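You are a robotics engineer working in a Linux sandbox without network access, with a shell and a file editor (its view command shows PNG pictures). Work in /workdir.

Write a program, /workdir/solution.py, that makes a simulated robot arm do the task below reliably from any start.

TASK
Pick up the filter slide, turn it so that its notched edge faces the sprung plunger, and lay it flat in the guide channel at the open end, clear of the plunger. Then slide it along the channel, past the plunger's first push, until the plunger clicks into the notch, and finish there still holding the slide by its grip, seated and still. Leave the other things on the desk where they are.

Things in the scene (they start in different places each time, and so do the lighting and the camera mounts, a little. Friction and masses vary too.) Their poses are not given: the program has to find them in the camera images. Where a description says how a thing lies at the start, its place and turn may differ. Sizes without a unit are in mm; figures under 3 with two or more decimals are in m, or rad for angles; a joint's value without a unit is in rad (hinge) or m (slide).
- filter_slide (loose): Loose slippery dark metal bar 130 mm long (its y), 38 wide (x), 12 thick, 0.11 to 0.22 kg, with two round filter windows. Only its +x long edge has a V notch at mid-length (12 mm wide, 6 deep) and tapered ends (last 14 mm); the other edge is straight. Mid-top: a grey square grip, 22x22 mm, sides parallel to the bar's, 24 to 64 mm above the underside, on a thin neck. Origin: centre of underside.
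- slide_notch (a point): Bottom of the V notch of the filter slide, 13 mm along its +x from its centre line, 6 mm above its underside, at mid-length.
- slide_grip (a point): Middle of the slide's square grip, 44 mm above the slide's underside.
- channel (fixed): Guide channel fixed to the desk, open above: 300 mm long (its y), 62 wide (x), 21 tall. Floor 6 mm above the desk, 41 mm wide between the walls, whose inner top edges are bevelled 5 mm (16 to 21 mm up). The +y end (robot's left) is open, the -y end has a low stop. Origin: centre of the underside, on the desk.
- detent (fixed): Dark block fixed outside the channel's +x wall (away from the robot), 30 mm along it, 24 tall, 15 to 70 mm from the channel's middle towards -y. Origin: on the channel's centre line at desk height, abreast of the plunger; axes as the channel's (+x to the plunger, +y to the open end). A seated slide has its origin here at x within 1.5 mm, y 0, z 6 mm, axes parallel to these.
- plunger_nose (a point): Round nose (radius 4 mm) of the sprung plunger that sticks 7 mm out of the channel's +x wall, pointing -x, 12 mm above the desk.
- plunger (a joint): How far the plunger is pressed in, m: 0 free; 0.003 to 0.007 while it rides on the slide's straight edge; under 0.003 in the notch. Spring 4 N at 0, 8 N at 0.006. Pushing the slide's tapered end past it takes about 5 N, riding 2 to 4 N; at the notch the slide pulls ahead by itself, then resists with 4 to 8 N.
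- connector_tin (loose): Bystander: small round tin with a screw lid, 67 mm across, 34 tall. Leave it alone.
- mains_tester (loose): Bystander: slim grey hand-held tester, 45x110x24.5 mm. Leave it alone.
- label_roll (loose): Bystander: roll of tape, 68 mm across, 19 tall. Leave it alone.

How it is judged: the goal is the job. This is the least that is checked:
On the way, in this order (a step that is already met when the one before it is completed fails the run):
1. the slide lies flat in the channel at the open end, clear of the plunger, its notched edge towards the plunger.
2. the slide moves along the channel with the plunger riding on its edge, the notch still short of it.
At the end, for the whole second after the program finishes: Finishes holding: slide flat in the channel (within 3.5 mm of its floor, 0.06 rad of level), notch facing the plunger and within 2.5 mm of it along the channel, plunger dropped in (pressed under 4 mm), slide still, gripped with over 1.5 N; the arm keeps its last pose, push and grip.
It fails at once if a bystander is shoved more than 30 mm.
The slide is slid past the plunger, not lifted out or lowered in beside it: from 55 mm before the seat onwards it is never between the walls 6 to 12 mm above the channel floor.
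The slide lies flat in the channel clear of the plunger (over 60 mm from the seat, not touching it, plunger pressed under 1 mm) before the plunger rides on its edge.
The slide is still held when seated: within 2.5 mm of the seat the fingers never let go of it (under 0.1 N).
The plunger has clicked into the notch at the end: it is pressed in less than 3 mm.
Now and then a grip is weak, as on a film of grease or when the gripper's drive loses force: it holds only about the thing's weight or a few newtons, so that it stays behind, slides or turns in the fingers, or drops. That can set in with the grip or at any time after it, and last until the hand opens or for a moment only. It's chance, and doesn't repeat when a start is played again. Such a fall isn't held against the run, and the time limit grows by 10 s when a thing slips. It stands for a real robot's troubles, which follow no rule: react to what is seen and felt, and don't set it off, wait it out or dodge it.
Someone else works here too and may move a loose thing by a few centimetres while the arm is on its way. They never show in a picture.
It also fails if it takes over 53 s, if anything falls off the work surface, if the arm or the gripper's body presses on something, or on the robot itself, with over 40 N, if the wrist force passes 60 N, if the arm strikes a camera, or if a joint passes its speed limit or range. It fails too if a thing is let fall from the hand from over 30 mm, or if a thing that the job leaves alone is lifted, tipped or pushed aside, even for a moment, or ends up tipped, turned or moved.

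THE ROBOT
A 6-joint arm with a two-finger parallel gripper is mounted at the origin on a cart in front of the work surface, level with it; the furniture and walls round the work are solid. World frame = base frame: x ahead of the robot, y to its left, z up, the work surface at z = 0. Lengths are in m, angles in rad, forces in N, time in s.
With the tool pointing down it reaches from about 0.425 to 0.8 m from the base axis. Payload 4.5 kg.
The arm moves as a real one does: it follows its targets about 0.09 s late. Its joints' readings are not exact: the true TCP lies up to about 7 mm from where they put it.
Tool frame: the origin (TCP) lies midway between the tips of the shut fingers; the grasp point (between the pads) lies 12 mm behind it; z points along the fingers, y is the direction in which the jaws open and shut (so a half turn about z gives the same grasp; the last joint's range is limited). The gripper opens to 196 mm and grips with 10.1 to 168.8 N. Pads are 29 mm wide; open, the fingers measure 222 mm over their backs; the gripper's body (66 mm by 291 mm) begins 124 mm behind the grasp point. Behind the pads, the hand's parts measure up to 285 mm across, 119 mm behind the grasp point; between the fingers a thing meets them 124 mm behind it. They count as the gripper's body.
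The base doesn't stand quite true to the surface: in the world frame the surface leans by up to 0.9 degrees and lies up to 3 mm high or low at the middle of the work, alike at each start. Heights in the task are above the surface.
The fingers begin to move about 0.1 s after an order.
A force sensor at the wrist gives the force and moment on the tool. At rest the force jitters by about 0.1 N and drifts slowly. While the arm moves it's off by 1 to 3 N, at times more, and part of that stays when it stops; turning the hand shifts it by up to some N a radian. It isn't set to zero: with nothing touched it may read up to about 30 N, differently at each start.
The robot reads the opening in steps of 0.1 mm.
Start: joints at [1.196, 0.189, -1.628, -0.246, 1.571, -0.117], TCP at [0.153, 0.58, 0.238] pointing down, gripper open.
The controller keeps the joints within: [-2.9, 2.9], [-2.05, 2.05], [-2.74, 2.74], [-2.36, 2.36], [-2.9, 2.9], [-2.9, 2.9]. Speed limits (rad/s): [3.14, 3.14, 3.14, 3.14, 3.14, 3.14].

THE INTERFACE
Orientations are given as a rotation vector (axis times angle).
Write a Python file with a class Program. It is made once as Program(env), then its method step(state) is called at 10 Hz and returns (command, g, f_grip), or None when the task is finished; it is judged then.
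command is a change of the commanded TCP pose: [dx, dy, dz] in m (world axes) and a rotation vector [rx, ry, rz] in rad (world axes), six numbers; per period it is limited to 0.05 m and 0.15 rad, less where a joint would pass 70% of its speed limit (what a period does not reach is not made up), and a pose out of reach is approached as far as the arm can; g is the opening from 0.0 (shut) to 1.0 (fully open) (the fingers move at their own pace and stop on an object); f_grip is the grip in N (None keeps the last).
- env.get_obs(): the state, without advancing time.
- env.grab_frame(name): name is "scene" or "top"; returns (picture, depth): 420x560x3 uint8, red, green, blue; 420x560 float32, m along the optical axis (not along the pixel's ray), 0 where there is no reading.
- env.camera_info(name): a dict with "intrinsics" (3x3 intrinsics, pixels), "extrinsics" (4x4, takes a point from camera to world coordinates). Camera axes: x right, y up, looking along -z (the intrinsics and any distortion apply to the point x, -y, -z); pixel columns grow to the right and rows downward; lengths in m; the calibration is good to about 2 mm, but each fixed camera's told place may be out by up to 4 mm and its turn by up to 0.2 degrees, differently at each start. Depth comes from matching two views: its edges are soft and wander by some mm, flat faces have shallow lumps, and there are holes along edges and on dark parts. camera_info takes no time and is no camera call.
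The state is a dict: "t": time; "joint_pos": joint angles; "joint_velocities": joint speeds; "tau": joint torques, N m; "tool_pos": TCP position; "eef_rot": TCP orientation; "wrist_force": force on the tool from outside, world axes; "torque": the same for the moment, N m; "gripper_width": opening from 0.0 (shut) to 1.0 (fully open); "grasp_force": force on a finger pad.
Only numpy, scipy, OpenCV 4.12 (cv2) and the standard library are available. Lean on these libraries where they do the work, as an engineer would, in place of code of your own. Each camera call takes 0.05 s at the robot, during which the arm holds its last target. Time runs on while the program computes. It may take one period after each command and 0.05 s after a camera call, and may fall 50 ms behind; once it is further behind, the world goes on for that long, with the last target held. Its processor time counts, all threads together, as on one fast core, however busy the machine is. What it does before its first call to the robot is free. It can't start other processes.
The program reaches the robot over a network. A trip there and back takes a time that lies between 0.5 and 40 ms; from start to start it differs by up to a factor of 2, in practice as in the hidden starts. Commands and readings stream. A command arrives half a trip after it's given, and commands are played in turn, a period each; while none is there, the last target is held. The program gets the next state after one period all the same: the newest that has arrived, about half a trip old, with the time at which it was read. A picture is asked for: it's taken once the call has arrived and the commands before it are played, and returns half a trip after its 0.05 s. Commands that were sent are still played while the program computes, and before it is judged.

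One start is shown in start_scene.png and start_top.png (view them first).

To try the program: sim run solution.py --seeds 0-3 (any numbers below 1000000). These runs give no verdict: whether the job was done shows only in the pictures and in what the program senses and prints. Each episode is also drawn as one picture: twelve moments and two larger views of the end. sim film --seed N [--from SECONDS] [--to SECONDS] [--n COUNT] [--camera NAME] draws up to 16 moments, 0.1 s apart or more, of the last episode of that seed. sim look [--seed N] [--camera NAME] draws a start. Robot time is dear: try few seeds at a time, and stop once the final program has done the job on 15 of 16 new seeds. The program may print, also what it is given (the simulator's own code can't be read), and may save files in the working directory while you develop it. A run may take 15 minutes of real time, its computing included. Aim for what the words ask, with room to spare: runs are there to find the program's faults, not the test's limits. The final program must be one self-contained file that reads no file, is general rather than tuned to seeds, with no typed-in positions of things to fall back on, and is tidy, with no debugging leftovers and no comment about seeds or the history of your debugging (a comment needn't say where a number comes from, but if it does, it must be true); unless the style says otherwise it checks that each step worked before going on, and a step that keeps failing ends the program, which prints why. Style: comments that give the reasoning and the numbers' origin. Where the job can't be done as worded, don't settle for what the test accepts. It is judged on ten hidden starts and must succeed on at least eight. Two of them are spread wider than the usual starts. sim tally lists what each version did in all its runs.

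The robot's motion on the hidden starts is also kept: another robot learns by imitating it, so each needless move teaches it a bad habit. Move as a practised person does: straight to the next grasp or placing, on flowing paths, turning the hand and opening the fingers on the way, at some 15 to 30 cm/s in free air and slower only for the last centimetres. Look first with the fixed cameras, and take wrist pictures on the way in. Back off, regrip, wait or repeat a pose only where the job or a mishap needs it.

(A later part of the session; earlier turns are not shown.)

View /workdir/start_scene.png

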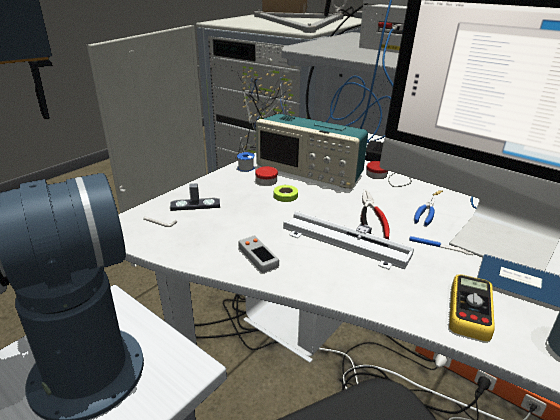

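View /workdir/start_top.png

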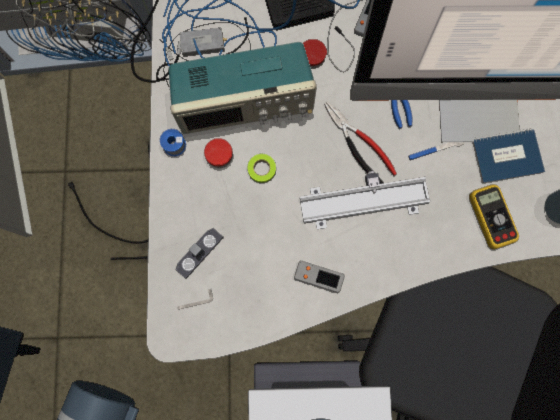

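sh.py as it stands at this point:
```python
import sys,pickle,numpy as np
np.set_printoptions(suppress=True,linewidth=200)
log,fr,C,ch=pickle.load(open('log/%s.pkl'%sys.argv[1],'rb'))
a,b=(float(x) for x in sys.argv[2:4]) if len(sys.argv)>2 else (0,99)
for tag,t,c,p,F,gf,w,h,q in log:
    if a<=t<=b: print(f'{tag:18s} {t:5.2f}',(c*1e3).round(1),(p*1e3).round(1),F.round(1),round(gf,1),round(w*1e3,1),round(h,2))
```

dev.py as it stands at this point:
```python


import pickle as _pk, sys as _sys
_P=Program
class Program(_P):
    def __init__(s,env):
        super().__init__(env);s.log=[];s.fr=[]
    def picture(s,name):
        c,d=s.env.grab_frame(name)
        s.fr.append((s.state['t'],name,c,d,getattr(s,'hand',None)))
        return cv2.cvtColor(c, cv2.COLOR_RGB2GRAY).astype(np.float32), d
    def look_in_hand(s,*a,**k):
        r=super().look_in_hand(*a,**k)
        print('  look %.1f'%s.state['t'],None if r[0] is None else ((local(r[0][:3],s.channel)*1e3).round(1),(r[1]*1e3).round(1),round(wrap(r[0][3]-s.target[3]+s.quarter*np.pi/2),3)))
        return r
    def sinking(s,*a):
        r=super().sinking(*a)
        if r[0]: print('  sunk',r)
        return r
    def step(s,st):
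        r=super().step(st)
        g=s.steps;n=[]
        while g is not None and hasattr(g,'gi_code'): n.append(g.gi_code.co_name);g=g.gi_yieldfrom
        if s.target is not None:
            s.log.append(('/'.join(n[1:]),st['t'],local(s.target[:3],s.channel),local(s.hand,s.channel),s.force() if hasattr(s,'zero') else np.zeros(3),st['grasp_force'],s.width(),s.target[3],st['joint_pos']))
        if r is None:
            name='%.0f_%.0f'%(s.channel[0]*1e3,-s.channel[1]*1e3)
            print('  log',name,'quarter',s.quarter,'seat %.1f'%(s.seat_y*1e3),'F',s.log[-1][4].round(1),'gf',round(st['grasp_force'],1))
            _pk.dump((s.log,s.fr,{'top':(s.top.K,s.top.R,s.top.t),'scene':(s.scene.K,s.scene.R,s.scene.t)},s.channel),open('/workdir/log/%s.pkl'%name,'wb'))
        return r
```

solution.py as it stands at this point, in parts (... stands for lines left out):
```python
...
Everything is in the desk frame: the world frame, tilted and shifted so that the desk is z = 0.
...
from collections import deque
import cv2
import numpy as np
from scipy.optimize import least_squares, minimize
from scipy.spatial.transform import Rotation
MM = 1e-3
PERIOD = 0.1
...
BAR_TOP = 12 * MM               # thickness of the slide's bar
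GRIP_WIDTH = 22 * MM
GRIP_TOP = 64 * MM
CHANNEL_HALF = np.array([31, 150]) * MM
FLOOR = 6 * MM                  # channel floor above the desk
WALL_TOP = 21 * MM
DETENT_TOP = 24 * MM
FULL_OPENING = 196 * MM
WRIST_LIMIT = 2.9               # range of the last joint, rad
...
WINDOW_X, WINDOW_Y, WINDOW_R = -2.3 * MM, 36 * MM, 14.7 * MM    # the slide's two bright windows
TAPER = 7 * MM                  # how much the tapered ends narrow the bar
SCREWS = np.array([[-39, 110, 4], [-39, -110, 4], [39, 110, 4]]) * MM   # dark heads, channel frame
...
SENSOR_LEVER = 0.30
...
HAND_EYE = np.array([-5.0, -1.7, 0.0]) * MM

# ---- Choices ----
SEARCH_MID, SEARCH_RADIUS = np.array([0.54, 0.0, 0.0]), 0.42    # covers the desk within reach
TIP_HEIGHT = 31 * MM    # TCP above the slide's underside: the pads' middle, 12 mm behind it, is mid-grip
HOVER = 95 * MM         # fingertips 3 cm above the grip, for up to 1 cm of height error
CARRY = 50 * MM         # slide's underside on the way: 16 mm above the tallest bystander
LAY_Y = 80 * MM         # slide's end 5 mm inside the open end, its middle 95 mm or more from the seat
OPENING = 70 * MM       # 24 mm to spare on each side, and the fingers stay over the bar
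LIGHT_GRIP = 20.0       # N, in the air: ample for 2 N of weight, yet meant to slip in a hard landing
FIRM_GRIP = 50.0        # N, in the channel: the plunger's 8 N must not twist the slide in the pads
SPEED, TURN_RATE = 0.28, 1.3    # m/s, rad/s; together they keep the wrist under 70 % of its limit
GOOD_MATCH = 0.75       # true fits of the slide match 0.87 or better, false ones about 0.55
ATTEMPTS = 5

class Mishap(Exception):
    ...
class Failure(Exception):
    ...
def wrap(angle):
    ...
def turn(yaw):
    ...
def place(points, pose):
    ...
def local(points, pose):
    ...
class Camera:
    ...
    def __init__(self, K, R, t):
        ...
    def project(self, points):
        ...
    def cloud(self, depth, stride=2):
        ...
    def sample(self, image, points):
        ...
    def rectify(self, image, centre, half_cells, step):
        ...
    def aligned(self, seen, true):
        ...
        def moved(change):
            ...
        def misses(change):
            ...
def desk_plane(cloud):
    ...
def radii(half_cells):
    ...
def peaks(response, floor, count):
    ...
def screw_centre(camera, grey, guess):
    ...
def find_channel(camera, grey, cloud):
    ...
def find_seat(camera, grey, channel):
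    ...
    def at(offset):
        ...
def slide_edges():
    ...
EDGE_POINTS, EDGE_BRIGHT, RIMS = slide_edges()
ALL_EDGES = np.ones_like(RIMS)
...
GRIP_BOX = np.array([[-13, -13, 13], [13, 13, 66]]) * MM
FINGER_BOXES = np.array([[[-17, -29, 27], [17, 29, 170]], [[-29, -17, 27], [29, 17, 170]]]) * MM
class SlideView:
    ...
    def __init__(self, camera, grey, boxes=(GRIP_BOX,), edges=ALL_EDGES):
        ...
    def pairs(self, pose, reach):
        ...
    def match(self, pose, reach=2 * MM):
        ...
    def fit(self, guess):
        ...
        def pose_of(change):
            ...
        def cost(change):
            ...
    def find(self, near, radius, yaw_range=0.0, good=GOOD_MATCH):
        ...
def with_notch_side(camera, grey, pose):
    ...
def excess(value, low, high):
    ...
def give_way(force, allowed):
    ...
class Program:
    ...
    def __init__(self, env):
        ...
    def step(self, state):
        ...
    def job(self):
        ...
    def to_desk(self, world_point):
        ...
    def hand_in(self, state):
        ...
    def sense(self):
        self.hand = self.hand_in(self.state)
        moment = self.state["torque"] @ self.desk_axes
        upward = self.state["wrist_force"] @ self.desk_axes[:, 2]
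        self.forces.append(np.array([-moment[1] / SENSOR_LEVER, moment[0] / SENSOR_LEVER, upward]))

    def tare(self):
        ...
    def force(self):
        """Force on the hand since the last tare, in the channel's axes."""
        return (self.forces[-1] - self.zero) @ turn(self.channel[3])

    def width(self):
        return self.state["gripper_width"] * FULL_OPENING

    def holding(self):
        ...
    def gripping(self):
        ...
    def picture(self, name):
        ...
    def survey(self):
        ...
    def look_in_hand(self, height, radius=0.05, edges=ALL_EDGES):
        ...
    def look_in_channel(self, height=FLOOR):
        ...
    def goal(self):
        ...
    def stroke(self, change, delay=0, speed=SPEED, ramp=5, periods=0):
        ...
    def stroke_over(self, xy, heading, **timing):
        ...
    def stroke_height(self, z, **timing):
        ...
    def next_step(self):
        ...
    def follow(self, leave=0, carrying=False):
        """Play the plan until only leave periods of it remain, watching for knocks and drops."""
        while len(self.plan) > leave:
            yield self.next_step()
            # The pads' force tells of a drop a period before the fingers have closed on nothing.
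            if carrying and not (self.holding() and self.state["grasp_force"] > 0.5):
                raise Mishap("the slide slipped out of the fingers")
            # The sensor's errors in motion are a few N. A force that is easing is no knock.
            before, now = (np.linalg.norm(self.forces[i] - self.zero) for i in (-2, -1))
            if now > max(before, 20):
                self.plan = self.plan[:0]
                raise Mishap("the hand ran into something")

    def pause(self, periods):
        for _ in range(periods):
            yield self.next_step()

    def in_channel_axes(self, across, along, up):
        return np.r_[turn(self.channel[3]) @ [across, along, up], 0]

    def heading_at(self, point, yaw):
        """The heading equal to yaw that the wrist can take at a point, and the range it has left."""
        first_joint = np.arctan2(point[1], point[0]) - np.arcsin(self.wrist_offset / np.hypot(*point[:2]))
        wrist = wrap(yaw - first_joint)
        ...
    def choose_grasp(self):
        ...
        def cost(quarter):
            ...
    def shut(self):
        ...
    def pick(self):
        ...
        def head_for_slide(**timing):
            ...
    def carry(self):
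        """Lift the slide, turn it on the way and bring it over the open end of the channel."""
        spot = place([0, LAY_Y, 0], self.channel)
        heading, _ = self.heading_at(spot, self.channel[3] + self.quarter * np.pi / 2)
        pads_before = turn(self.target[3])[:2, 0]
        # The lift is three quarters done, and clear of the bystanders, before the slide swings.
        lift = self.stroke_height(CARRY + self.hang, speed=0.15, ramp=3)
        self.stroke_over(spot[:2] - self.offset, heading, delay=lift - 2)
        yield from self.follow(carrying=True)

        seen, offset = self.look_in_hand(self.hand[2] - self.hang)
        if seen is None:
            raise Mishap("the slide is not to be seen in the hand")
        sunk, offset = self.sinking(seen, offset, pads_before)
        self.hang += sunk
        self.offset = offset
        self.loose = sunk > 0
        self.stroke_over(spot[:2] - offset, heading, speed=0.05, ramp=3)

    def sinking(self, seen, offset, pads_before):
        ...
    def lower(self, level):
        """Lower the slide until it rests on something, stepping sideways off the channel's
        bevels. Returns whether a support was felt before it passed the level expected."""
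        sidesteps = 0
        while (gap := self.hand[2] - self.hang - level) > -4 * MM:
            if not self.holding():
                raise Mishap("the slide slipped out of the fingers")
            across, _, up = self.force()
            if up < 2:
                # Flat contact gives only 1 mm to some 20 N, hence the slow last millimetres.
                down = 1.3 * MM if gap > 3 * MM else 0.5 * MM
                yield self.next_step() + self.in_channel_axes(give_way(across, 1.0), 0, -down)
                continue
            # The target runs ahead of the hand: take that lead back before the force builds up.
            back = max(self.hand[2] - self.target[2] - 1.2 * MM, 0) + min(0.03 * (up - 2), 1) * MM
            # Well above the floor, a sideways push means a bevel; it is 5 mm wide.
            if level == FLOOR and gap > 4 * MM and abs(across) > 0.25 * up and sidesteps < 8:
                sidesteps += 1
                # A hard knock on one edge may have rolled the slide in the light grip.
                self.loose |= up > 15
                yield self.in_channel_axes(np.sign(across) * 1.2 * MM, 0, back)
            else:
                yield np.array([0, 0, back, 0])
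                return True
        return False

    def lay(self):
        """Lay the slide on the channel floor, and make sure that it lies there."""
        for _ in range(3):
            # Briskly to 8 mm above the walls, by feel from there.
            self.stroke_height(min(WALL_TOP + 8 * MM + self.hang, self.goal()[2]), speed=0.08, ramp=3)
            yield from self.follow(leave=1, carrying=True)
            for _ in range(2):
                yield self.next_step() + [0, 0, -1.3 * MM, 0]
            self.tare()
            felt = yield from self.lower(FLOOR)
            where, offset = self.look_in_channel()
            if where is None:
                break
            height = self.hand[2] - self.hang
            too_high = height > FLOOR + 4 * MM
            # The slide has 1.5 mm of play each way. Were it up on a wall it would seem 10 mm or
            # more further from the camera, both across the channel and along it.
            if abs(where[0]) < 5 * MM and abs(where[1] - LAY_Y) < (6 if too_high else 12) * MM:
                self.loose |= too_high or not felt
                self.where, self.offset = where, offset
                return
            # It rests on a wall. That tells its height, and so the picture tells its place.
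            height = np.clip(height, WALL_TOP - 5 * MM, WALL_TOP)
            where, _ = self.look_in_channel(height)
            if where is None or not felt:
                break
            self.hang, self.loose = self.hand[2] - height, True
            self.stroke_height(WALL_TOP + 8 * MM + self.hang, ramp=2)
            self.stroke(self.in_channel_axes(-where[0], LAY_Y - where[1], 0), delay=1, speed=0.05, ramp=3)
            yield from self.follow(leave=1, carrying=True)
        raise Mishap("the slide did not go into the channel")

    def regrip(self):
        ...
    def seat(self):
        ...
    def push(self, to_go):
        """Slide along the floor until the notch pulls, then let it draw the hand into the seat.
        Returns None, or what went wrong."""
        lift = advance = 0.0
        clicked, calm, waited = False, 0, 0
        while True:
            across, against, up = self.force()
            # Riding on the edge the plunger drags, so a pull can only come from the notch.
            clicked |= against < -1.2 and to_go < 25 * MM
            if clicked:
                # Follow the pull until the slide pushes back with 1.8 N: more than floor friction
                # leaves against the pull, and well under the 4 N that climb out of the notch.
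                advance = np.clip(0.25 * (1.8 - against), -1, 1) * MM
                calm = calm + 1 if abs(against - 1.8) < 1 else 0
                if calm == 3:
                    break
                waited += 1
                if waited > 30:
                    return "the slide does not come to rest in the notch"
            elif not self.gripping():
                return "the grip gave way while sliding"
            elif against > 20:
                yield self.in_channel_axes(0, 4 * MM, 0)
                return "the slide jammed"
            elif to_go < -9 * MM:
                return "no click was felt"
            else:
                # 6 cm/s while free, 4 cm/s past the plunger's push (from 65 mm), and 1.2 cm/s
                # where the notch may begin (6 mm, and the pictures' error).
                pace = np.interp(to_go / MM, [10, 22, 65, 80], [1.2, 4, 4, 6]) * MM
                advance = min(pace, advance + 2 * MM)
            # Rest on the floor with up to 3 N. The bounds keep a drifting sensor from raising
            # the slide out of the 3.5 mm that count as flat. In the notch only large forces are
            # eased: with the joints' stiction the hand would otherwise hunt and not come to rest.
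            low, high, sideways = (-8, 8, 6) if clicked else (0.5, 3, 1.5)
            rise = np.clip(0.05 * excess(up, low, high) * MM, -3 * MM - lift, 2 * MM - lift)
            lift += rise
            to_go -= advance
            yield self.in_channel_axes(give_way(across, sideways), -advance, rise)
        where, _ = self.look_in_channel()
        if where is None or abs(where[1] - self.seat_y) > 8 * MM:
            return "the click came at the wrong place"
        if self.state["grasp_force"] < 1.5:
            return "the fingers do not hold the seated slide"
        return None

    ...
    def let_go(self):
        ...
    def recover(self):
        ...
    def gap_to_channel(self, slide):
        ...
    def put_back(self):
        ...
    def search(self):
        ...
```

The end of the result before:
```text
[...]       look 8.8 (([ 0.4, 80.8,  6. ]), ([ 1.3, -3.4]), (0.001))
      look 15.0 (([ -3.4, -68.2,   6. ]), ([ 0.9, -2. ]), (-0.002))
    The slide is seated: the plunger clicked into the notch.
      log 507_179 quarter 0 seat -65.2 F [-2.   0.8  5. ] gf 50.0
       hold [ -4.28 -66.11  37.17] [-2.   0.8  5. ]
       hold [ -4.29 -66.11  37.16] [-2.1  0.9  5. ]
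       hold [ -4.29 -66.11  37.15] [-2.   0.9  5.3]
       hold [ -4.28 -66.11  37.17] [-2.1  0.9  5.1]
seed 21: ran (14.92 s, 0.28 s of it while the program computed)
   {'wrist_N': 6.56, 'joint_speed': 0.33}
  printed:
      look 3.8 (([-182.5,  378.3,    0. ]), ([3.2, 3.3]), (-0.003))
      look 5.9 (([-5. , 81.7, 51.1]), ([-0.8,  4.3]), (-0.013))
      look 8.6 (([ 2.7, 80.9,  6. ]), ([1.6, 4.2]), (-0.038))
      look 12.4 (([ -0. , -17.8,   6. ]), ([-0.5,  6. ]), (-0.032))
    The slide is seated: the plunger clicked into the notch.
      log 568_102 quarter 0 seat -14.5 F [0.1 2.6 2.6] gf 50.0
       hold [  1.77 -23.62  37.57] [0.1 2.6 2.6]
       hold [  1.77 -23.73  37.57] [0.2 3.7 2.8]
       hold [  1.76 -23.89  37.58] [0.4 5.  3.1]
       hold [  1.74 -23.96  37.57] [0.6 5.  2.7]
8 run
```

```bash
cd /workdir; python3 sh.py 568_119 7.5 15.3|cut -c1-100; echo; python3 sh.py 561_90 6.8 9; echo; python3 sh.py 507_179 7.4 9.6
```

```text
lay/lower           7.50 [-1.8 74.5 50.4] [-1.5 74.9 53.4] [-0.   0.   0.5] 20.0 21.8 0.18
lay/lower           7.60 [-1.8 74.5 49.1] [-1.5 74.9 52.1] [0.1 0.  0. ] 20.0 21.8 0.18
lay/lower           7.70 [-1.8 74.5 47.8] [-1.5 74.9 50.8] [ 0.  0. -0.] 20.0 21.8 0.18
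lay/lower           7.80 [-1.8 74.5 46.5] [-1.5 74.9 49.5] [0.  0.  0.2] 20.0 21.8 0.18
lay/lower           7.90 [-3.  74.5 47.4] [-1.5 74.8 48.3] [-8.8  1.3 12.7] 20.0 21.8 0.18
lay/lower           8.00 [-4.2 74.5 48. ] [-1.4 74.6 48.1] [-10.9   3.7  20.1] 20.0 21.8 0.18
lay/lower           8.10 [-4.2 74.5 46.7] [-2.9 74.8 47.3] [-0.   0.  -0.2] 20.0 21.8 0.18
lay/lower           8.20 [-4.2 74.5 45.4] [-4.  74.8 47.4] [ 0.1 -0.   0.7] 20.0 21.8 0.18
lay/lower           8.30 [-4.2 74.5 44.1] [-4.  74.8 47.1] [0.1 0.  0.9] 20.0 21.8 0.18
lay/lower           8.40 [-4.2 74.5 42.8] [-3.8 74.7 46.3] [0.  0.  0.7] 20.0 21.8 0.18
lay/lower           8.50 [-4.2 74.5 41.5] [-3.9 74.8 44.8] [0.  0.  0.7] 20.0 21.8 0.18
lay/lower           8.60 [-4.2 74.5 40.2] [-3.9 74.8 43.4] [0.  0.  0.4] 20.0 21.8 0.18
lay/lower           8.70 [-4.2 74.5 38.9] [-3.9 74.9 42. ] [0.  0.  0.7] 20.0 21.8 0.18
lay/lower           8.80 [-4.2 74.5 38.4] [-3.9 74.8 40.6] [0.  0.  0.5] 20.0 21.8 0.18
lay/lower           8.90 [-4.2 74.5 37.9] [-4.  74.9 39.4] [0.  0.  0.2] 20.0 21.8 0.18
lay/lower           9.00 [-4.2 74.5 37.4] [-3.9 74.9 38.8] [ 0. -0.  0.] 20.0 21.8 0.18
lay/lower           9.10 [-4.2 74.5 36.9] [-3.9 74.9 38.4] [ 0.  -0.   0.2] 20.0 21.8 0.18
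lay/lower           9.20 [-4.2 74.5 37. ] [-3.6 74.8 38.2] [-0.3  0.4  3.5] 20.0 21.8 0.18
seat/regrip/pause   9.30 [-4.2 74.5 37. ] [-3.3 74.7 38.1] [-0.4  0.7  5.7] 20.0 21.8 0.18
seat/regrip/pause   9.47 [-4.2 74.5 37. ] [-3.3 74.7 38.1] [0.1 0.2 5.8] 50.0 21.7 0.18
seat/regrip/pause   9.57 [-4.2 74.5 37. ] [-3.7 74.9 37.7] [-0.   0.   2.1] 0.0 33.8 0.18
seat/regrip/follow  9.67 [-4.  74.5 37. ] [-3.9 74.9 37.5] [0.  0.  2.2] 0.0 44.4 0.18
seat/regrip/follow  9.77 [-3.5 74.6 37. ] [-4.  75.  37.4] [0.1 0.  2.3] 0.0 45.9 0.18
seat/regrip/follow  9.87 [-3.3 74.7 37. ] [-4.2 75.1 37.1] [0.1 0.  2. ] 0.0 46.0 0.18
seat/regrip/pause   9.97 [-3.3 74.7 37. ] [-4.1 75.  37. ] [ 0.  -0.   1.8] 0.0 46.0 0.18
seat/regrip/shut   10.07 [-3.3 74.7 37. ] [-3.6 74.8 37.2] [ 0.  -0.  -0.1] 0.0 46.0 0.18
seat/regrip/shut   10.17 [-3.3 74.7 37. ] [-3.4 74.8 37.3] [-0.   0.   0.1] 0.0 46.0 0.18
seat/regrip/shut   10.27 [-3.3 74.7 37. ] [-3.3 74.9 37.4] [-0.   0.   0.2] 0.0 33.9 0.18
seat/push          10.37 [-3.3 72.7 37. ] [-3.2 75.  37.5] [-0.2  0.1  0.1] 50.0 21.7 0.18
seat/push          10.47 [-3.3 68.7 37. ] [-3.1 74.9 37.5] [-0.1  1.   0.3] 50.0 21.7 0.18
seat/push          10.57 [-3.3 62.7 37. ] [-3.  73.  37.5] [-0.   0.9  0.3] 50.0 21.7 0.18
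seat/push          10.67 [-3.3 56.7 36.9] [-3.  68.7 37.5] [-0.1  0.8 -0.3] 50.0 21.7 0.18
seat/push          10.77 [-3.3 50.7 36.9] [-3.  62.7 37.5] [ 0.   0.6 -0.6] 50.0 21.7 0.18
seat/push          10.87 [-3.3 44.7 36.8] [-3.  56.4 37.5] [-0.   0.6 -0.3] 50.0 21.7 0.18
seat/push          10.97 [-3.3 38.7 36.8] [-3.  50.3 37.5] [-0.1  0.7  0.3] 50.0 21.7 0.18
seat/push          11.07 [-3.3 32.7 36.8] [-3.  44.3 37.5] [-0.1  0.8  1.3] 50.0 21.7 0.18
seat/push          11.17 [-3.3 27.2 36.8] [-3.  38.2 37.4] [-0.1  0.7  1.2] 50.0 21.7 0.18
seat/push          11.27 [-3.3 22.4 36.8] [-3.  32.3 37.5] [-0.1  0.7  0.9] 50.0 21.7 0.18
seat/push          11.37 [-3.3 18.3 36.8] [-3.  27.  37.5] [-0.1  0.7  1.4] 50.0 21.7 0.18
seat/push          11.47 [-3.3 14.3 36.8] [-3.  22.2 37.5] [-0.   0.7  1. ] 50.0 21.7 0.18
seat/push          11.57 [-3.7 10.3 37. ] [-3.1 18.2 37.4] [-3.7  4.1  7.1] 50.0 21.7 0.18
seat/push          11.67 [-4.1  6.3 37.3] [-3.2 14.5 37.5] [-4.5  5.   7.7] 50.0 21.7 0.18
seat/push          11.77 [-4.7  2.3 37.5] [-3.7 10.7 37.5] [-5.5  5.7  7.3] 50.0 21.7 0.18
seat/push          11.87 [-5.6 -1.7 37.7] [-4.4  7.2 37.5] [-7.5  3.4  7.3] 50.0 21.7 0.18
seat/push          11.97 [-6.2 -5.7 37.9] [-5.1  3.6 37.5] [-5.2  7.   6.7] 50.0 21.7 0.18
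seat/push          12.07 [-6.1 -9.7 37.8] [-5.3 -0.  37.8] [ 1.8  6.4 -0.8] 50.0 21.7 0.18
seat/push          12.17 [ -6.  -13.7  37.8] [-5.3 -3.5 37.9] [ 2.4  8.1 -0.2] 50.0 21.7 0.18
seat/push          12.27 [ -6.  -17.7  37.8] [-5.3 -7.4 37.9] [0.2 8.  2.4] 50.0 21.7 0.18
seat/push          12.37 [ -6.  -21.7  37.8] [ -5.3 -11.6  37.8] [-0.7  7.9  3.5] 50.0 21.7 0.18
seat/push          12.47 [ -6.  -25.7  37.8] [ -5.3 -15.5  37.8] [-0.7  8.2  3.2] 50.0 21.7 0.18
seat/push          12.57 [ -6.  -28.7  37.8] [ -5.3 -19.5  37.8] [-1.2  8.4  3.6] 50.0 21.7 0.18
seat/push          12.67 [ -6.  -31.1  37.9] [ -5.3 -23.2  37.8] [-1.   7.7  3.4] 50.0 21.7 0.18
seat/push          12.77 [ -6.  -32.9  37.9] [ -5.3 -26.4  37.9] [-0.   5.7  1.7] 50.0 21.7 0.18
seat/push          12.87 [ -6.  -34.2  37.8] [ -5.4 -29.   37.9] [ 1.6  6.  -0.3] 50.0 21.7 0.18
seat/push          12.97 [ -6.  -35.4  37.8] [ -5.4 -30.7  37.8] [ 1.5  5.2 -0.4] 50.0 21.7 0.18
seat/push          13.07 [ -5.9 -36.6  37.6] [ -5.4 -32.4  37.9] [ 1.9  4.  -2.2] 50.0 21.7 0.18
seat/push          13.17 [ -5.8 -37.8  37.5] [ -5.4 -33.9  37.9] [ 2.2  4.9 -1.6] 50.0 21.7 0.18
seat/push          13.27 [ -5.8 -39.   37.5] [ -5.4 -35.2  37.8] [0.6 6.3 0.4] 50.0 21.7 0.18
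seat/push          13.37 [ -5.7 -40.2  37.4] [ -5.4 -36.7  37.8] [ 1.9  4.6 -1.7] 50.0 21.7 0.18
seat/push          13.47 [ -5.7 -41.4  37.4] [ -5.4 -38.2  37.8] [ 1.7  4.8 -0.8] 50.0 21.7 0.18
seat/push          13.57 [ -5.5 -42.6  37.2] [ -5.4 -39.5  37.8] [ 2.6  4.1 -2.9] 50.0 21.7 0.18
seat/push          13.67 [ -5.4 -43.8  37. ] [ -5.4 -41.3  37.9] [ 2.4  2.3 -2.3] 50.0 21.7 0.18
seat/push          13.77 [ -5.4 -44.8  37. ] [ -5.5 -43.8  38.2] [ 4.3 -5.1 -3.1] 50.0 21.7 0.18
seat/push          13.87 [ -5.4 -45.8  37. ] [ -5.4 -46.2  38.6] [ 2.1 -5.  -1.4] 50.0 21.7 0.18
seat/push          13.97 [ -5.4 -46.8  37. ] [ -5.4 -46.6  38.3] [ 2.4 -2.6 -1. ] 50.0 21.7 0.18
seat/push          14.07 [ -5.4 -47.7  37. ] [ -5.4 -46.7  37.9] [ 2.  -1.9 -1.2] 50.0 21.7 0.18
seat/push          14.17 [ -5.4 -48.4  37. ] [ -5.4 -46.9  37.6] [ 1.8 -0.8 -1.6] 50.0 21.7 0.18
seat/push          14.27 [ -5.4 -48.8  37. ] [ -5.3 -47.3  37.5] [ 1.1  0.1 -0.2] 50.0 21.7 0.18
seat/push          14.37 [ -5.4 -49.2  37. ] [ -5.3 -47.9  37.5] [0.6 0.4 0.1] 50.0 21.7 0.18
seat/push          14.47 [ -5.4 -49.1  37. ] [ -5.2 -48.2  37.5] [-1.3  2.1  2.6] 50.0 21.7 0.18
seat/push          14.57 [ -5.4 -48.7  37. ] [ -5.2 -48.3  37.5] [-2.4  3.3  3.7] 50.0 21.7 0.18
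seat/push          14.67 [ -5.4 -48.4  37. ] [ -5.2 -48.3  37.5] [-2.5  3.2  3.8] 50.0 21.7 0.18
seat/push          14.77 [ -5.4 -48.   37. ] [ -5.2 -48.3  37.5] [-2.5  3.2  3.6] 50.0 21.7 0.18
seat/push          14.87 [ -5.4 -47.7  37. ] [ -5.2 -48.3  37.5] [-2.5  3.1  3.9] 50.0 21.7 0.18
seat/push          14.97 [ -5.4 -47.8  37. ] [ -5.2 -48.2  37.5] [-2.6  1.4  4.6] 50.0 21.7 0.18
seat/push          15.07 [ -5.4 -48.   37. ] [ -5.2 -48.1  37.5] [-2.7  1.1  5.4] 50.0 21.7 0.18
                   15.17 [ -5.4 -48.   37. ] [ -5.1 -48.1  37.5] [-2.5  1.3  5.2] 50.0 21.7 0.18

lay/lower           6.88 [ 2.6 77.4 49.1] [ 2.7 77.9 52.1] [-0.   0.   0.2] 19.9 21.8 -0.23
lay/lower           6.97 [ 2.6 77.4 47.8] [ 2.7 77.9 50.8] [0. 0. 0.] 19.9 21.8 -0.23
lay/lower           7.08 [ 2.6 77.4 46.5] [ 2.7 77.9 49.5] [-0.   0.   0.4] 19.9 21.8 -0.23
lay/lower           7.17 [ 2.6 77.4 45.2] [ 2.7 77.9 48.2] [-0.   0.1  0. ] 19.9 21.8 -0.23
lay/lower           7.28 [ 2.6 77.4 43.9] [ 2.7 77.9 46.8] [-0.1  0.   0.4] 19.9 21.8 -0.23
lay/lower           7.38 [ 2.6 77.4 42.6] [ 2.7 77.9 45.6] [-0.2  0.   0.2] 19.9 21.8 -0.23
lay/lower           7.47 [ 2.6 77.4 41.3] [ 2.7 77.9 44.2] [-0.2  0.   0.2] 20.0 21.8 -0.23
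lay/lower           7.58 [ 2.6 77.4 40. ] [ 2.7 77.9 42.9] [-0.2  0.   0.1] 19.9 21.8 -0.23
lay/lower           7.67 [ 2.6 77.4 38.7] [ 2.7 77.9 41.6] [-0.3  0.   0.2] 19.9 21.8 -0.23
lay/lower           7.78 [ 2.6 77.4 38.2] [ 2.7 77.9 40.3] [-0.3  0.   0.1] 19.9 21.8 -0.23
lay/lower           7.88 [ 2.6 77.4 37.7] [ 2.6 77.8 39.2] [-0.1  0.1 -0.2] 19.9 21.8 -0.23
lay/lower           7.97 [ 2.6 77.4 37.2] [ 2.7 77.9 38.6] [-0.4  0.  -0.1] 19.9 21.8 -0.23
lay/lower           8.07 [ 2.6 77.4 36.7] [ 2.7 77.9 38.1] [-0.5  0.   0.2] 20.0 21.8 -0.23
lay/lower           8.18 [ 2.6 77.4 37.2] [ 2.7 77.9 38. ] [-11.5  -1.1  15.4] 19.9 21.8 -0.23
seat/push           8.28 [ 1.1 75.4 38. ] [ 2.8 77.9 38. ] [-14.3  -1.3  19.4] 20.0 21.8 -0.23
seat/push           8.43 [ 1.1 71.4 38.1] [ 2.6 77.7 38. ] [0.8 0.9 3.7] 49.9 21.7 -0.23
seat/push           8.53 [ 1.1 65.4 38.1] [ 1.5 75.5 38. ] [0.2 0.5 2.9] 49.9 21.7 -0.23
seat/push           8.63 [ 1.1 59.4 38.1] [ 1.1 71.2 38. ] [0.1 0.4 2.5] 49.9 21.7 -0.23
seat/push           8.73 [ 1.1 53.4 38.1] [ 1.  65.3 38.1] [0.  0.1 1.6] 49.9 21.7 -0.23
seat/push           8.83 [ 1.1 47.4 38. ] [ 0.9 59.1 38.1] [0.  0.  0.3] 49.9 21.7 -0.23
seat/push           8.93 [ 1.1 41.4 38. ] [ 0.9 53.1 38.1] [-0.   0.  -0.4] 49.9 21.7 -0.23

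lay/lower           7.42 [ 0.9 84.  49.1] [ 1.1 84.5 52.1] [-0.  -0.   0.4] 20.0 21.8 0.02
lay/lower           7.53 [-0.3 84.  49.9] [ 1.1 84.4 50.8] [-7.1  0.5 10.9] 20.0 21.8 0.02
lay/lower           7.62 [-1.5 84.  50.4] [ 1.1 84.3 50.6] [-11.8   1.   19.4] 20.0 21.8 0.02
lay/lower           7.72 [-1.5 84.  49.1] [-0.2 84.8 50. ] [ 0.   0.1 -0.2] 20.0 21.8 0.02
lay/lower           7.83 [-1.5 84.  47.8] [-1.3 85.  49.9] [ 0.1 -0.   0.6] 20.0 21.8 0.02
lay/lower           7.92 [-1.5 84.  46.5] [-1.3 84.8 49.6] [ 0.  -0.1  0.6] 20.0 21.8 0.02
lay/lower           8.03 [-1.5 84.  45.2] [-1.2 84.6 48.6] [ 0.  -0.   0.6] 20.0 21.8 0.02
lay/lower           8.12 [-1.5 84.  43.9] [-1.3 84.6 47.2] [-0.  -0.   0.5] 20.0 21.8 0.02
lay/lower           8.22 [-1.5 84.  42.6] [-1.3 84.5 45.8] [ 0.  -0.   0.7] 20.0 21.8 0.02
lay/lower           8.32 [-1.5 84.  41.3] [-1.4 84.5 44.4] [-0.  -0.   0.6] 20.0 21.8 0.02
lay/lower           8.43 [-1.5 84.  40. ] [-1.4 84.4 43.1] [-0.  -0.   0.3] 20.0 21.8 0.02
lay/lower           8.53 [-1.5 84.  38.7] [-1.4 84.4 41.7] [-0.  -0.   0.2] 20.0 21.8 0.02
lay/lower           8.62 [-1.5 84.  38.2] [-1.4 84.5 40.4] [-0.  -0.   0.5] 20.0 21.8 0.02
lay/lower           8.72 [-1.5 84.  38.3] [-1.2 84.4 39.5] [-0.8  1.2  5.1] 20.0 21.8 0.02
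seat/regrip/pause   8.82 [-1.5 84.  38.3] [-0.9 84.3 39.4] [-3.7  1.5  9.4] 20.1 21.8 0.02
seat/regrip/pause   8.98 [-1.5 84.  38.3] [-0.9 84.3 39.4] [-3.5  1.5  9.4] 50.1 21.7 0.02
seat/regrip/pause   9.08 [-1.5 84.  38.3] [-1.  84.3 39.2] [-0.  -0.1  2.2] 0.0 33.8 0.02
seat/regrip/follow  9.18 [-1.4 84.1 38. ] [-1.1 84.4 39.1] [ 0.  -0.   2.2] 0.0 44.4 0.02
seat/regrip/follow  9.28 [-1.  84.2 37.3] [-1.2 84.4 38.9] [ 0.  -0.1  2.4] 0.0 45.9 0.02
seat/regrip/follow  9.38 [-0.9 84.3 37. ] [-1.3 84.4 38.3] [-0.  -0.1  2.6] 0.0 46.0 0.02
seat/regrip/pause   9.48 [-0.9 84.3 37. ] [-1.2 84.4 37.7] [ 0.  -0.   2.3] 0.0 46.0 0.02
seat/regrip/shut    9.58 [-0.9 84.3 37. ] [-1.1 84.4 37.3] [ 0.  -0.   0.1] 0.0 46.0 0.02
```

```bash
cd /workdir; python3 - <<'E'
s=open('solution.py').read()
def R(a,b,n=1):
    global s
    assert s.count(a)==n,(a,s.count(a))
    s=s.replace(a,b)
R("moment[0] / SENSOR_LEVER, upward]))","moment[0] / SENSOR_LEVER, upward, moment[2]]))")
R('''        """Force on the hand since the last tare, in the channel's axes."""
        return (self.forces[-1] - self.zero) @ turn(self.channel[3])
''','''        """Force on the hand since the last tare, in the channel's axes."""
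        return (self.forces[-1] - self.zero)[:3] @ turn(self.channel[3])

    def twist(self):
        """Moment on the hand about the vertical since the last tare."""
        return (self.forces[-1] - self.zero)[3]
''')
R("np.linalg.norm(self.forces[i] - self.zero)","np.linalg.norm((self.forces[i] - self.zero)[:3])")
R('''    def in_channel_axes(self, across, along, up):
        return np.r_[turn(self.channel[3]) @ [across, along, up], 0]''','''    def in_channel_axes(self, across, along, up, yaw=0.0):
        return np.r_[turn(self.channel[3]) @ [across, along, up], yaw]''')
R('''            to_go -= advance
            yield self.in_channel_axes(give_way(across, sideways), -advance, rise)''','''            # The play is only 0.023 rad; beyond it the slide wedges, and the drag hides the pull.
            swivel = 0.0 if clicked else np.clip(0.006 * excess(self.twist(), -0.15, 0.15), -0.003, 0.003)
            to_go -= advance
            yield self.in_channel_axes(give_way(across, sideways), -advance, rise, swivel)''')
R('''                # A hard knock on one edge may have rolled the slide in the light grip.
                self.loose |= up > 15
''','')
R('''LAY_Y = 80 * MM         # slide's end 5 mm inside the open end, its middle 95 mm or more from the seat
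''','''# Where the slide is laid: its end 5 mm inside the open end, its middle 95 mm or more from the
# seat, and a little towards the wall that the plunger is going to press it against.
LAY_X, LAY_Y = -1 * MM, 80 * MM
''')
R("spot = place([0, LAY_Y, 0], self.channel)","spot = place([LAY_X, LAY_Y, 0], self.channel)")
R("self.in_channel_axes(-where[0], LAY_Y","self.in_channel_axes(LAY_X - where[0], LAY_Y")
R("pushes back with 1.8 N","pushes back with 1.5 N");R("(1.8 - against)","(1.5 - against)");R("against - 1.8","against - 1.5")
open('solution.py','w').write(s)
d=open('dev.py').read()
d=d.replace("s.force() if","np.r_[s.force(),s.twist()*10] if");open('dev.py','w').write(d)
E
sed -i 's/round(h,2)/round(h,3)/' sh.py
cat solution.py dev.py > e.py; for s in 14 1; do sim run e.py --seeds $s | grep -v drawn | sed 's/np.float64//g; s/array//g; s/peaks.*limit)://'; done;  python3 sh.py 568_119 8.8 15.3;python3 sh.py 548_79 9 15.3
```

```text
seed 14: ran (16.84 s, 0.28 s of it while the program computed)
   {'wrist_N': 17.61, 'joint_speed': 0.49}
  printed:
      look 4.2 (([-106.2,  262.5,    0. ]), ([-0.1, -0.1]), (0.004))
      look 6.3 (([-6.5, 84.2, 50.4]), ([-5.2,  1.8]), (-0.009))
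      look 7.3 (([29.2, 92.3,  6. ]), ([21.1, 19. ]), (0.022))
      look 7.3 (([ 7.7, 83.7, 21. ]), ([1.6, 6.7]), (0.004))
      look 10.2 (([-0.7, 80.1,  6. ]), ([2.1, 6.8]), (0.007))
      look 15.5 (([ -2.4, -40.3,   6. ]), ([1.5, 8.1]), (-0.009))
    The slide is seated: the plunger clicked into the notch.
      log 568_119 quarter 0 seat -37.2 F [ 3.9  0.6 -1.8  0.4] gf 50.0
1 run
seed 1: ran (14.37 s, 0.23 s of it while the program computed)
   {'wrist_N': 10.03, 'joint_speed': 0.28}
  printed:
      look 3.7 (([ 60.2, 353.8,   0. ]), ([-0.3, -0.4]), (0.009))
      look 5.9 (([-5.9, 86.6, 50.4]), ([-6.6,  3.1]), (0.004))
      look 8.4 (([-0. , 80.5,  6. ]), ([-6.3,  3.4]), (-0.025))
      look 13.0 (([ -2. , -48.3,   6. ]), ([-7. ,  4.7]), (-0.016))
    The slide is seated: the plunger clicked into the notch.
      log 548_79 quarter 0 seat -44.5 F [1.4 2.  0.6 1.1] gf 50.0
1 run
lay/lower           8.82 [-4.9 73.5 53.7] [-4.7 73.9 56.8] [ 0.  -0.   0.1  0.1] 20.0 21.8 0.182
lay/lower           8.92 [-4.9 73.5 52.4] [-4.7 73.9 55.5] [ 0.1 -0.  -0.1 -0. ] 20.0 21.8 0.182
lay/lower           9.02 [-4.9 73.5 51.1] [-4.7 73.9 54.1] [ 0.   0.  -0.   0.1] 20.0 21.8 0.182
lay/lower           9.12 [-4.9 73.5 49.8] [-4.7 73.9 52.8] [ 0.1  0.  -0.3  0. ] 20.0 21.8 0.182
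lay/lower           9.22 [-4.9 73.5 48.5] [-4.6 73.9 51.6] [ 0.9  0.5  1.5 -0.5] 20.0 21.8 0.182
lay/lower           9.32 [-4.9 73.5 47.2] [-4.5 73.9 50.4] [ 1.1  0.   0.  -0.6] 20.0 21.8 0.182
lay/lower           9.42 [-4.9 73.5 45.9] [-4.5 73.9 49.1] [ 1.2 -0.   0.1 -0.5] 20.0 21.8 0.182
lay/lower           9.52 [-4.8 73.5 44.6] [-4.5 73.9 47.7] [ 1.3  0.   0.1 -0.7] 20.0 21.8 0.182
lay/lower           9.62 [-4.8 73.5 43.3] [-4.5 73.9 46.4] [ 1.4  0.   0.1 -0.7] 20.0 21.8 0.182
lay/lower           9.72 [-4.7 73.5 42.8] [-4.5 73.9 45.1] [ 1.4  0.1  0.2 -0.7] 20.0 21.8 0.182
lay/lower           9.82 [-4.6 73.5 42.3] [-4.5 73.9 43.9] [ 1.5  0.  -0.  -0.8] 20.0 21.8 0.182
lay/lower           9.92 [-4.6 73.5 41.8] [-4.5 73.9 43.3] [ 1.1  0.  -0.1 -0.6] 20.0 21.8 0.182
lay/lower          10.02 [-4.6 73.5 41.3] [-4.5 73.9 42.8] [ 0.9 -0.  -0.  -0.4] 20.0 21.8 0.182
lay/lower          10.12 [-4.6 73.5 41.4] [-4.3 73.9 42.4] [-0.3  0.7  3.5  0.4] 20.0 21.8 0.182
seat/regrip/pause  10.22 [-4.6 73.5 41.4] [-4.  73.8 42.4] [-0.4  1.   5.2  0.4] 20.0 21.8 0.182
seat/regrip/pause  10.38 [-4.6 73.5 41.4] [-4.  73.7 42.4] [-0.3  0.7  5.6  0.3] 50.0 21.7 0.182
seat/regrip/pause  10.47 [-4.6 73.5 41.4] [-4.4 73.8 41.9] [ 0.  -0.   1.5  0.1] 0.0 33.8 0.182
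seat/regrip/follow 10.57 [-4.5 73.6 40.3] [-4.5 73.9 41.8] [0.1 0.  2.  0.1] 0.0 44.4 0.182
seat/regrip/follow 10.68 [-4.2 73.7 38.1] [-4.6 73.9 41.4] [ 0.  -0.   1.9  0. ] 0.0 45.9 0.182
seat/regrip/follow 10.78 [-4.  73.7 37. ] [-4.5 73.9 40.2] [ 0.1 -0.   2.   0. ] 0.0 46.0 0.182
seat/regrip/pause  10.88 [-4.  73.7 37. ] [-4.2 73.8 38.4] [ 0.1  0.   1.7 -0. ] 0.0 46.0 0.182
seat/regrip/shut   10.97 [-4.  73.7 37. ] [-4.1 73.8 37.4] [-0.  -0.  -0.2 -0. ] 0.0 46.0 0.182
seat/regrip/shut   11.07 [-4.  73.7 37. ] [-4.  73.7 37.4] [ 0.  -0.   0.1  0. ] 0.0 46.0 0.182
seat/regrip/shut   11.18 [-4.  73.7 37. ] [-4.  73.8 37.4] [ 0.  -0.   0.1 -0. ] 0.0 33.9 0.182
seat/push          11.28 [-4.  71.7 37. ] [-3.9 73.9 37.4] [-0.1  0.1  0.3  0.1] 50.0 21.7 0.182
seat/push          11.38 [-4.  67.7 37. ] [-3.9 73.9 37.4] [ 0.2  1.1  0.8 -0.1] 50.0 21.7 0.182
seat/push          11.47 [-4.  61.7 37. ] [-3.9 72.  37.4] [-0.1  1.  -0.2  0. ] 50.0 21.7 0.182
seat/push          11.57 [-4.  55.7 36.9] [-3.8 67.7 37.4] [-0.1  1.   0.4 -0.1] 50.0 21.7 0.182
seat/push          11.68 [-4.  49.7 36.9] [-3.8 61.6 37.4] [-0.   0.7  0.3  0. ] 50.0 21.7 0.182
seat/push          11.78 [-4.  43.7 36.9] [-3.8 55.4 37.5] [-0.   0.6 -0.5  0.1] 50.0 21.7 0.182
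seat/push          11.88 [-4.  37.7 36.8] [-3.8 49.3 37.4] [-0.   0.6 -0.4 -0.1] 50.0 21.7 0.182
seat/push          11.97 [-4.  31.7 36.8] [-3.8 43.2 37.4] [-0.   0.6 -0.3  0.1] 50.0 21.7 0.182
seat/push          12.07 [-4.  26.4 36.8] [-3.8 37.3 37.4] [-0.   0.7  0.2  0. ] 50.0 21.7 0.182
seat/push          12.18 [-4.  21.7 36.8] [-3.7 31.4 37.4] [-0.   0.6  0.4  0. ] 50.0 21.7 0.182
seat/push          12.28 [-4.  17.7 36.8] [-3.7 26.1 37.4] [-0.   0.6  0.6  0. ] 50.0 21.7 0.182
seat/push          12.38 [-4.  13.7 36.8] [-3.7 21.5 37.4] [-0.1  0.5  0.9 -0. ] 50.0 21.7 0.182
seat/push          12.47 [-4.   9.7 36.8] [-3.7 17.5 37.4] [-0.1  0.5  1.  -0. ] 50.0 21.7 0.182
seat/push          12.57 [-4.5  5.7 37. ] [-3.6 14.  37.4] [-4.5  4.4  7.2 -2.1] 50.0 21.7 0.182
seat/push          12.68 [-5.   1.7 37.3] [-3.8 10.3 37.4] [-5.4  5.2  8.7 -2.1] 50.0 21.7 0.181
seat/push          12.78 [-5.8 -2.3 37.5] [-4.4  6.6 37.5] [-6.8  2.8  7.2 -3.3] 50.0 21.7 0.18
seat/push          12.88 [-6.3 -6.3 37.7] [-5.   3.2 37.6] [-4.3  7.4  6.5 -3.2] 50.0 21.7 0.179
seat/push          12.97 [ -6.3 -10.3  37.7] [-5.1 -0.3 37.8] [ 0.5  7.2  2.1 -2.5] 50.0 21.7 0.179
seat/push          13.07 [ -6.3 -14.3  37.7] [-5.1 -3.9 37.9] [ 1.1  8.2  1.3 -1.9] 50.0 21.7 0.178
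seat/push          13.18 [ -6.2 -18.3  37.7] [-5.1 -7.9 37.9] [ 2.   7.4  0.9 -1.4] 50.0 21.7 0.178
seat/push          13.28 [ -6.2 -22.3  37.7] [ -5.1 -11.8  37.9] [ 0.5  8.8  2.5 -1.2] 50.0 21.7 0.178
seat/push          13.38 [ -6.2 -26.1  37.7] [ -5.1 -15.7  37.9] [-0.6  8.8  3.5 -1.3] 50.0 21.7 0.178
seat/push          13.47 [ -6.2 -29.1  37.8] [ -5.1 -19.6  37.9] [-1.1  9.6  4.4 -1.2] 50.0 21.7 0.178
seat/push          13.57 [ -6.2 -31.3  37.8] [ -5.1 -23.3  37.9] [-0.3  6.3  1.6 -1.1] 50.0 21.7 0.178
seat/push          13.68 [ -6.2 -33.   37.8] [ -5.2 -26.4  37.9] [ 0.2  6.   1.4 -0.8] 50.0 21.7 0.178
seat/push          13.78 [ -6.1 -34.4  37.7] [ -5.2 -28.9  37.9] [ 1.8  4.7 -0.8 -0.6] 50.0 21.7 0.178
seat/push          13.88 [ -6.1 -35.6  37.7] [ -5.2 -30.6  37.9] [ 1.4  5.2 -0.2 -0.6] 50.0 21.7 0.178
seat/push          13.97 [ -6.1 -36.8  37.6] [ -5.2 -32.   37.8] [ 0.8  4.5  0.3 -0.6] 50.0 21.7 0.178
seat/push          14.07 [ -6.1 -38.   37.6] [ -5.2 -33.3  37.9] [ 1.2  5.1  0.2 -0.6] 50.0 21.7 0.178
seat/push          14.18 [ -6.1 -39.2  37.6] [ -5.2 -34.5  37.9] [ 0.6  4.6  0.4 -0.6] 50.0 21.7 0.178
seat/push          14.28 [ -6.1 -40.4  37.6] [ -5.2 -35.7  37.8] [ 0.7  4.5  0.2 -0.6] 50.0 21.7 0.178
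seat/push          14.38 [ -6.1 -41.6  37.6] [ -5.2 -37.1  37.9] [ 1.2  5.1 -0.1 -0.6] 50.0 21.7 0.178
seat/push          14.47 [ -6.1 -42.8  37.6] [ -5.3 -38.5  37.9] [ 1.4  4.4  0.1 -0.5] 50.0 21.7 0.178
seat/push          14.57 [ -5.9 -44.   37.4] [ -5.3 -39.7  37.9] [ 2.7  4.3 -2.1 -0.4] 50.0 21.7 0.178
seat/push          14.68 [ -5.6 -45.2  37.3] [ -5.3 -41.5  38. ] [ 3.7  2.4 -2.2 -0.1] 50.0 21.7 0.178
seat/push          14.78 [ -5.6 -46.2  37.3] [ -5.4 -44.4  38.4] [ 6.5 -5.5 -3.2  0.5] 50.0 21.7 0.178
seat/push          14.88 [ -5.6 -46.9  37.3] [ -5.3 -46.6  38.7] [ 4.2 -1.5 -1.6  0.9] 50.0 21.7 0.178
seat/push          14.97 [ -5.6 -47.5  37.3] [ -5.3 -46.9  38.3] [ 3.9 -0.9 -1.3  0.8] 50.0 21.7 0.178
seat/push          15.07 [ -5.6 -47.9  37.3] [ -5.3 -47.   38. ] [ 3.8 -0.2 -1.4  0.6] 50.0 21.7 0.178
seat/push          15.18 [ -5.6 -48.2  37.3] [ -5.3 -47.2  37.9] [ 3.9  0.4 -1.4  0.5] 50.0 21.7 0.178
seat/push          15.28 [ -5.6 -48.4  37.3] [ -5.3 -47.4  37.8] [ 4.   0.6 -1.8  0.3] 50.0 21.7 0.178
seat/push           9.01 [ 4.8 45.6 37.7] [ 4.9 57.3 38. ] [-0.2  1.6  3.5 -0.1] 50.0 21.7 0.221
seat/push           9.11 [ 4.8 39.6 37.8] [ 4.9 51.2 38.1] [-0.2  1.4  3.8 -0.2] 50.0 21.7 0.221
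seat/push           9.21 [ 4.8 33.6 37.8] [ 4.9 45.1 38.1] [-0.1  1.2  4.  -0.2] 50.0 21.7 0.221
seat/push           9.31 [ 4.8 27.6 37.8] [ 4.8 39.1 38.2] [-0.1  1.   2.6 -0. ] 50.0 21.7 0.221
seat/push           9.41 [ 4.8 22.  37.8] [ 4.8 33.1 38.2] [-0.1  0.8  1.8 -0. ] 50.0 21.7 0.221
seat/push           9.51 [ 4.8 17.1 37.8] [ 4.8 27.2 38.2] [-0.1  0.6  1.9  0. ] 50.0 21.7 0.221
seat/push           9.61 [ 4.8 12.9 37.8] [ 4.9 21.7 38.2] [ 0.   0.5  1.9 -0.1] 50.0 21.7 0.221
seat/push           9.71 [ 4.8  8.9 37.8] [ 4.9 16.9 38.3] [-0.   0.5  2.   0. ] 50.0 21.7 0.221
seat/push           9.81 [ 4.8  4.9 37.8] [ 4.9 12.7 38.3] [-0.   0.4  2.  -0.1] 50.0 21.7 0.221
seat/push           9.91 [ 4.5  0.9 37.9] [ 4.7  8.8 38.1] [-3.2  3.8  3.8 -2. ] 50.0 21.7 0.221
seat/push          10.01 [ 4.  -3.1 38.1] [ 4.7  5.4 38.1] [-4.7  6.1  7.5 -2.4] 50.0 21.7 0.22
seat/push          10.11 [ 3.5 -7.1 38.4] [ 4.4  1.7 38.2] [-5.4  6.8  8.3 -2.4] 50.0 21.7 0.22
seat/push          10.21 [  3.5 -11.1  38.4] [ 3.9 -2.1 38.2] [-1.3  5.3  2.6 -0. ] 50.0 21.7 0.22
seat/push          10.31 [  3.5 -15.1  38.3] [ 3.8 -6.1 38.5] [0.9 4.1 0.3 0.7] 50.0 21.7 0.22
seat/push          10.41 [  3.5 -19.1  38.3] [  3.8 -10.3  38.6] [0.5 3.9 0.3 0.8] 50.0 21.7 0.22
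seat/push          10.51 [  3.5 -23.1  38.3] [  3.8 -14.6  38.7] [0.8 4.  0.2 1.3] 50.0 21.7 0.22
seat/push          10.61 [  3.5 -27.1  38.3] [  3.8 -18.9  38.8] [ 0.9  3.9 -0.1  1.5] 50.0 21.7 0.22
seat/push          10.71 [  3.5 -31.1  38.3] [  3.8 -23.   38.8] [1.  4.  0.7 1.7] 50.0 21.7 0.22
seat/push          10.81 [  3.5 -34.2  38.3] [  3.8 -27.1  38.8] [1.2 4.  0.2 1.9] 50.0 21.7 0.22
seat/push          10.91 [  3.5 -36.7  38.3] [  3.8 -31.   38.9] [1.5 3.9 0.6 2. ] 50.0 21.7 0.22
seat/push          11.01 [  3.5 -38.5  38.3] [  3.8 -34.2  38.9] [1.7 3.7 0.2 1.8] 50.0 21.7 0.22
seat/push          11.11 [  3.5 -39.9  38.3] [  3.8 -36.5  38.9] [1.8 3.6 0.4 1.7] 50.0 21.7 0.221
seat/push          11.21 [  3.6 -41.1  38.3] [  3.8 -38.4  38.9] [1.9 3.5 0.7 1.5] 50.0 21.7 0.221
seat/push          11.31 [  3.6 -42.3  38.3] [  3.8 -39.8  38.9] [1.8 3.5 0.4 1.3] 50.0 21.7 0.221
seat/push          11.41 [  3.6 -43.5  38.2] [  3.8 -41.   38.8] [ 1.7  3.4 -0.   1.3] 50.0 21.7 0.221
seat/push          11.51 [  3.7 -44.7  38.2] [  3.8 -42.2  38.8] [1.5 3.4 0.2 1.3] 50.0 21.7 0.221
seat/push          11.61 [  3.7 -45.9  38.2] [  3.8 -43.4  38.7] [1.5 3.4 0.3 1.3] 50.0 21.7 0.221
seat/push          11.71 [  3.7 -47.1  38.2] [  3.8 -44.6  38.7] [1.4 3.4 0.1 1.2] 50.0 21.7 0.221
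seat/push          11.81 [  3.7 -48.3  38.2] [  3.8 -45.8  38.7] [1.3 3.4 0.1 1.3] 50.0 21.7 0.221
seat/push          11.91 [  3.7 -49.5  38.2] [  3.8 -47.   38.7] [1.5 2.7 0.3 1.3] 50.0 21.7 0.221
seat/push          12.01 [  3.7 -50.7  38.1] [  3.8 -48.6  38.8] [ 1.7  1.3 -0.   1.5] 50.0 21.7 0.221
seat/push          12.11 [  3.7 -51.7  38.1] [  3.8 -51.   39.3] [ 4.1 -6.1 -0.9  2.3] 50.0 21.7 0.221
seat/push          12.21 [  3.7 -52.7  38.1] [  3.8 -52.7  39.6] [ 2.4 -2.3  1.4  1.9] 50.0 21.7 0.221
seat/push          12.31 [  3.7 -53.5  38.1] [  3.8 -52.8  39.2] [ 2.1 -1.9  1.2  1.8] 50.0 21.7 0.221
seat/push          12.41 [  3.7 -54.1  38.1] [  3.8 -53.   38.9] [ 2.  -0.9  1.3  1.6] 50.0 21.7 0.221
seat/push          12.51 [  3.7 -54.5  38.1] [  3.8 -53.2  38.6] [ 2.1 -0.   1.1  1.2] 50.0 21.7 0.221
seat/push          12.61 [  3.7 -54.8  38.1] [  3.8 -53.5  38.5] [2.1 0.4 0.7 1. ] 50.0 21.7 0.221
seat/push          12.71 [  3.7 -55.1  38.1] [  3.9 -53.9  38.5] [1.9 0.4 1.  0.9] 50.0 21.7 0.221
seat/push          12.81 [  3.7 -55.2  38.1] [  3.8 -54.2  38.5] [1.6 0.9 0.8 1. ] 50.0 21.7 0.221
seat/push          12.91 [  3.7 -55.2  38.1] [  3.9 -54.4  38.5] [1.4 1.7 0.7 1.1] 50.0 21.7 0.221
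                   13.01 [  3.7 -55.2  38.1] [  3.8 -54.5  38.4] [1.4 2.  0.6 1.1] 50.0 21.7 0.221
```

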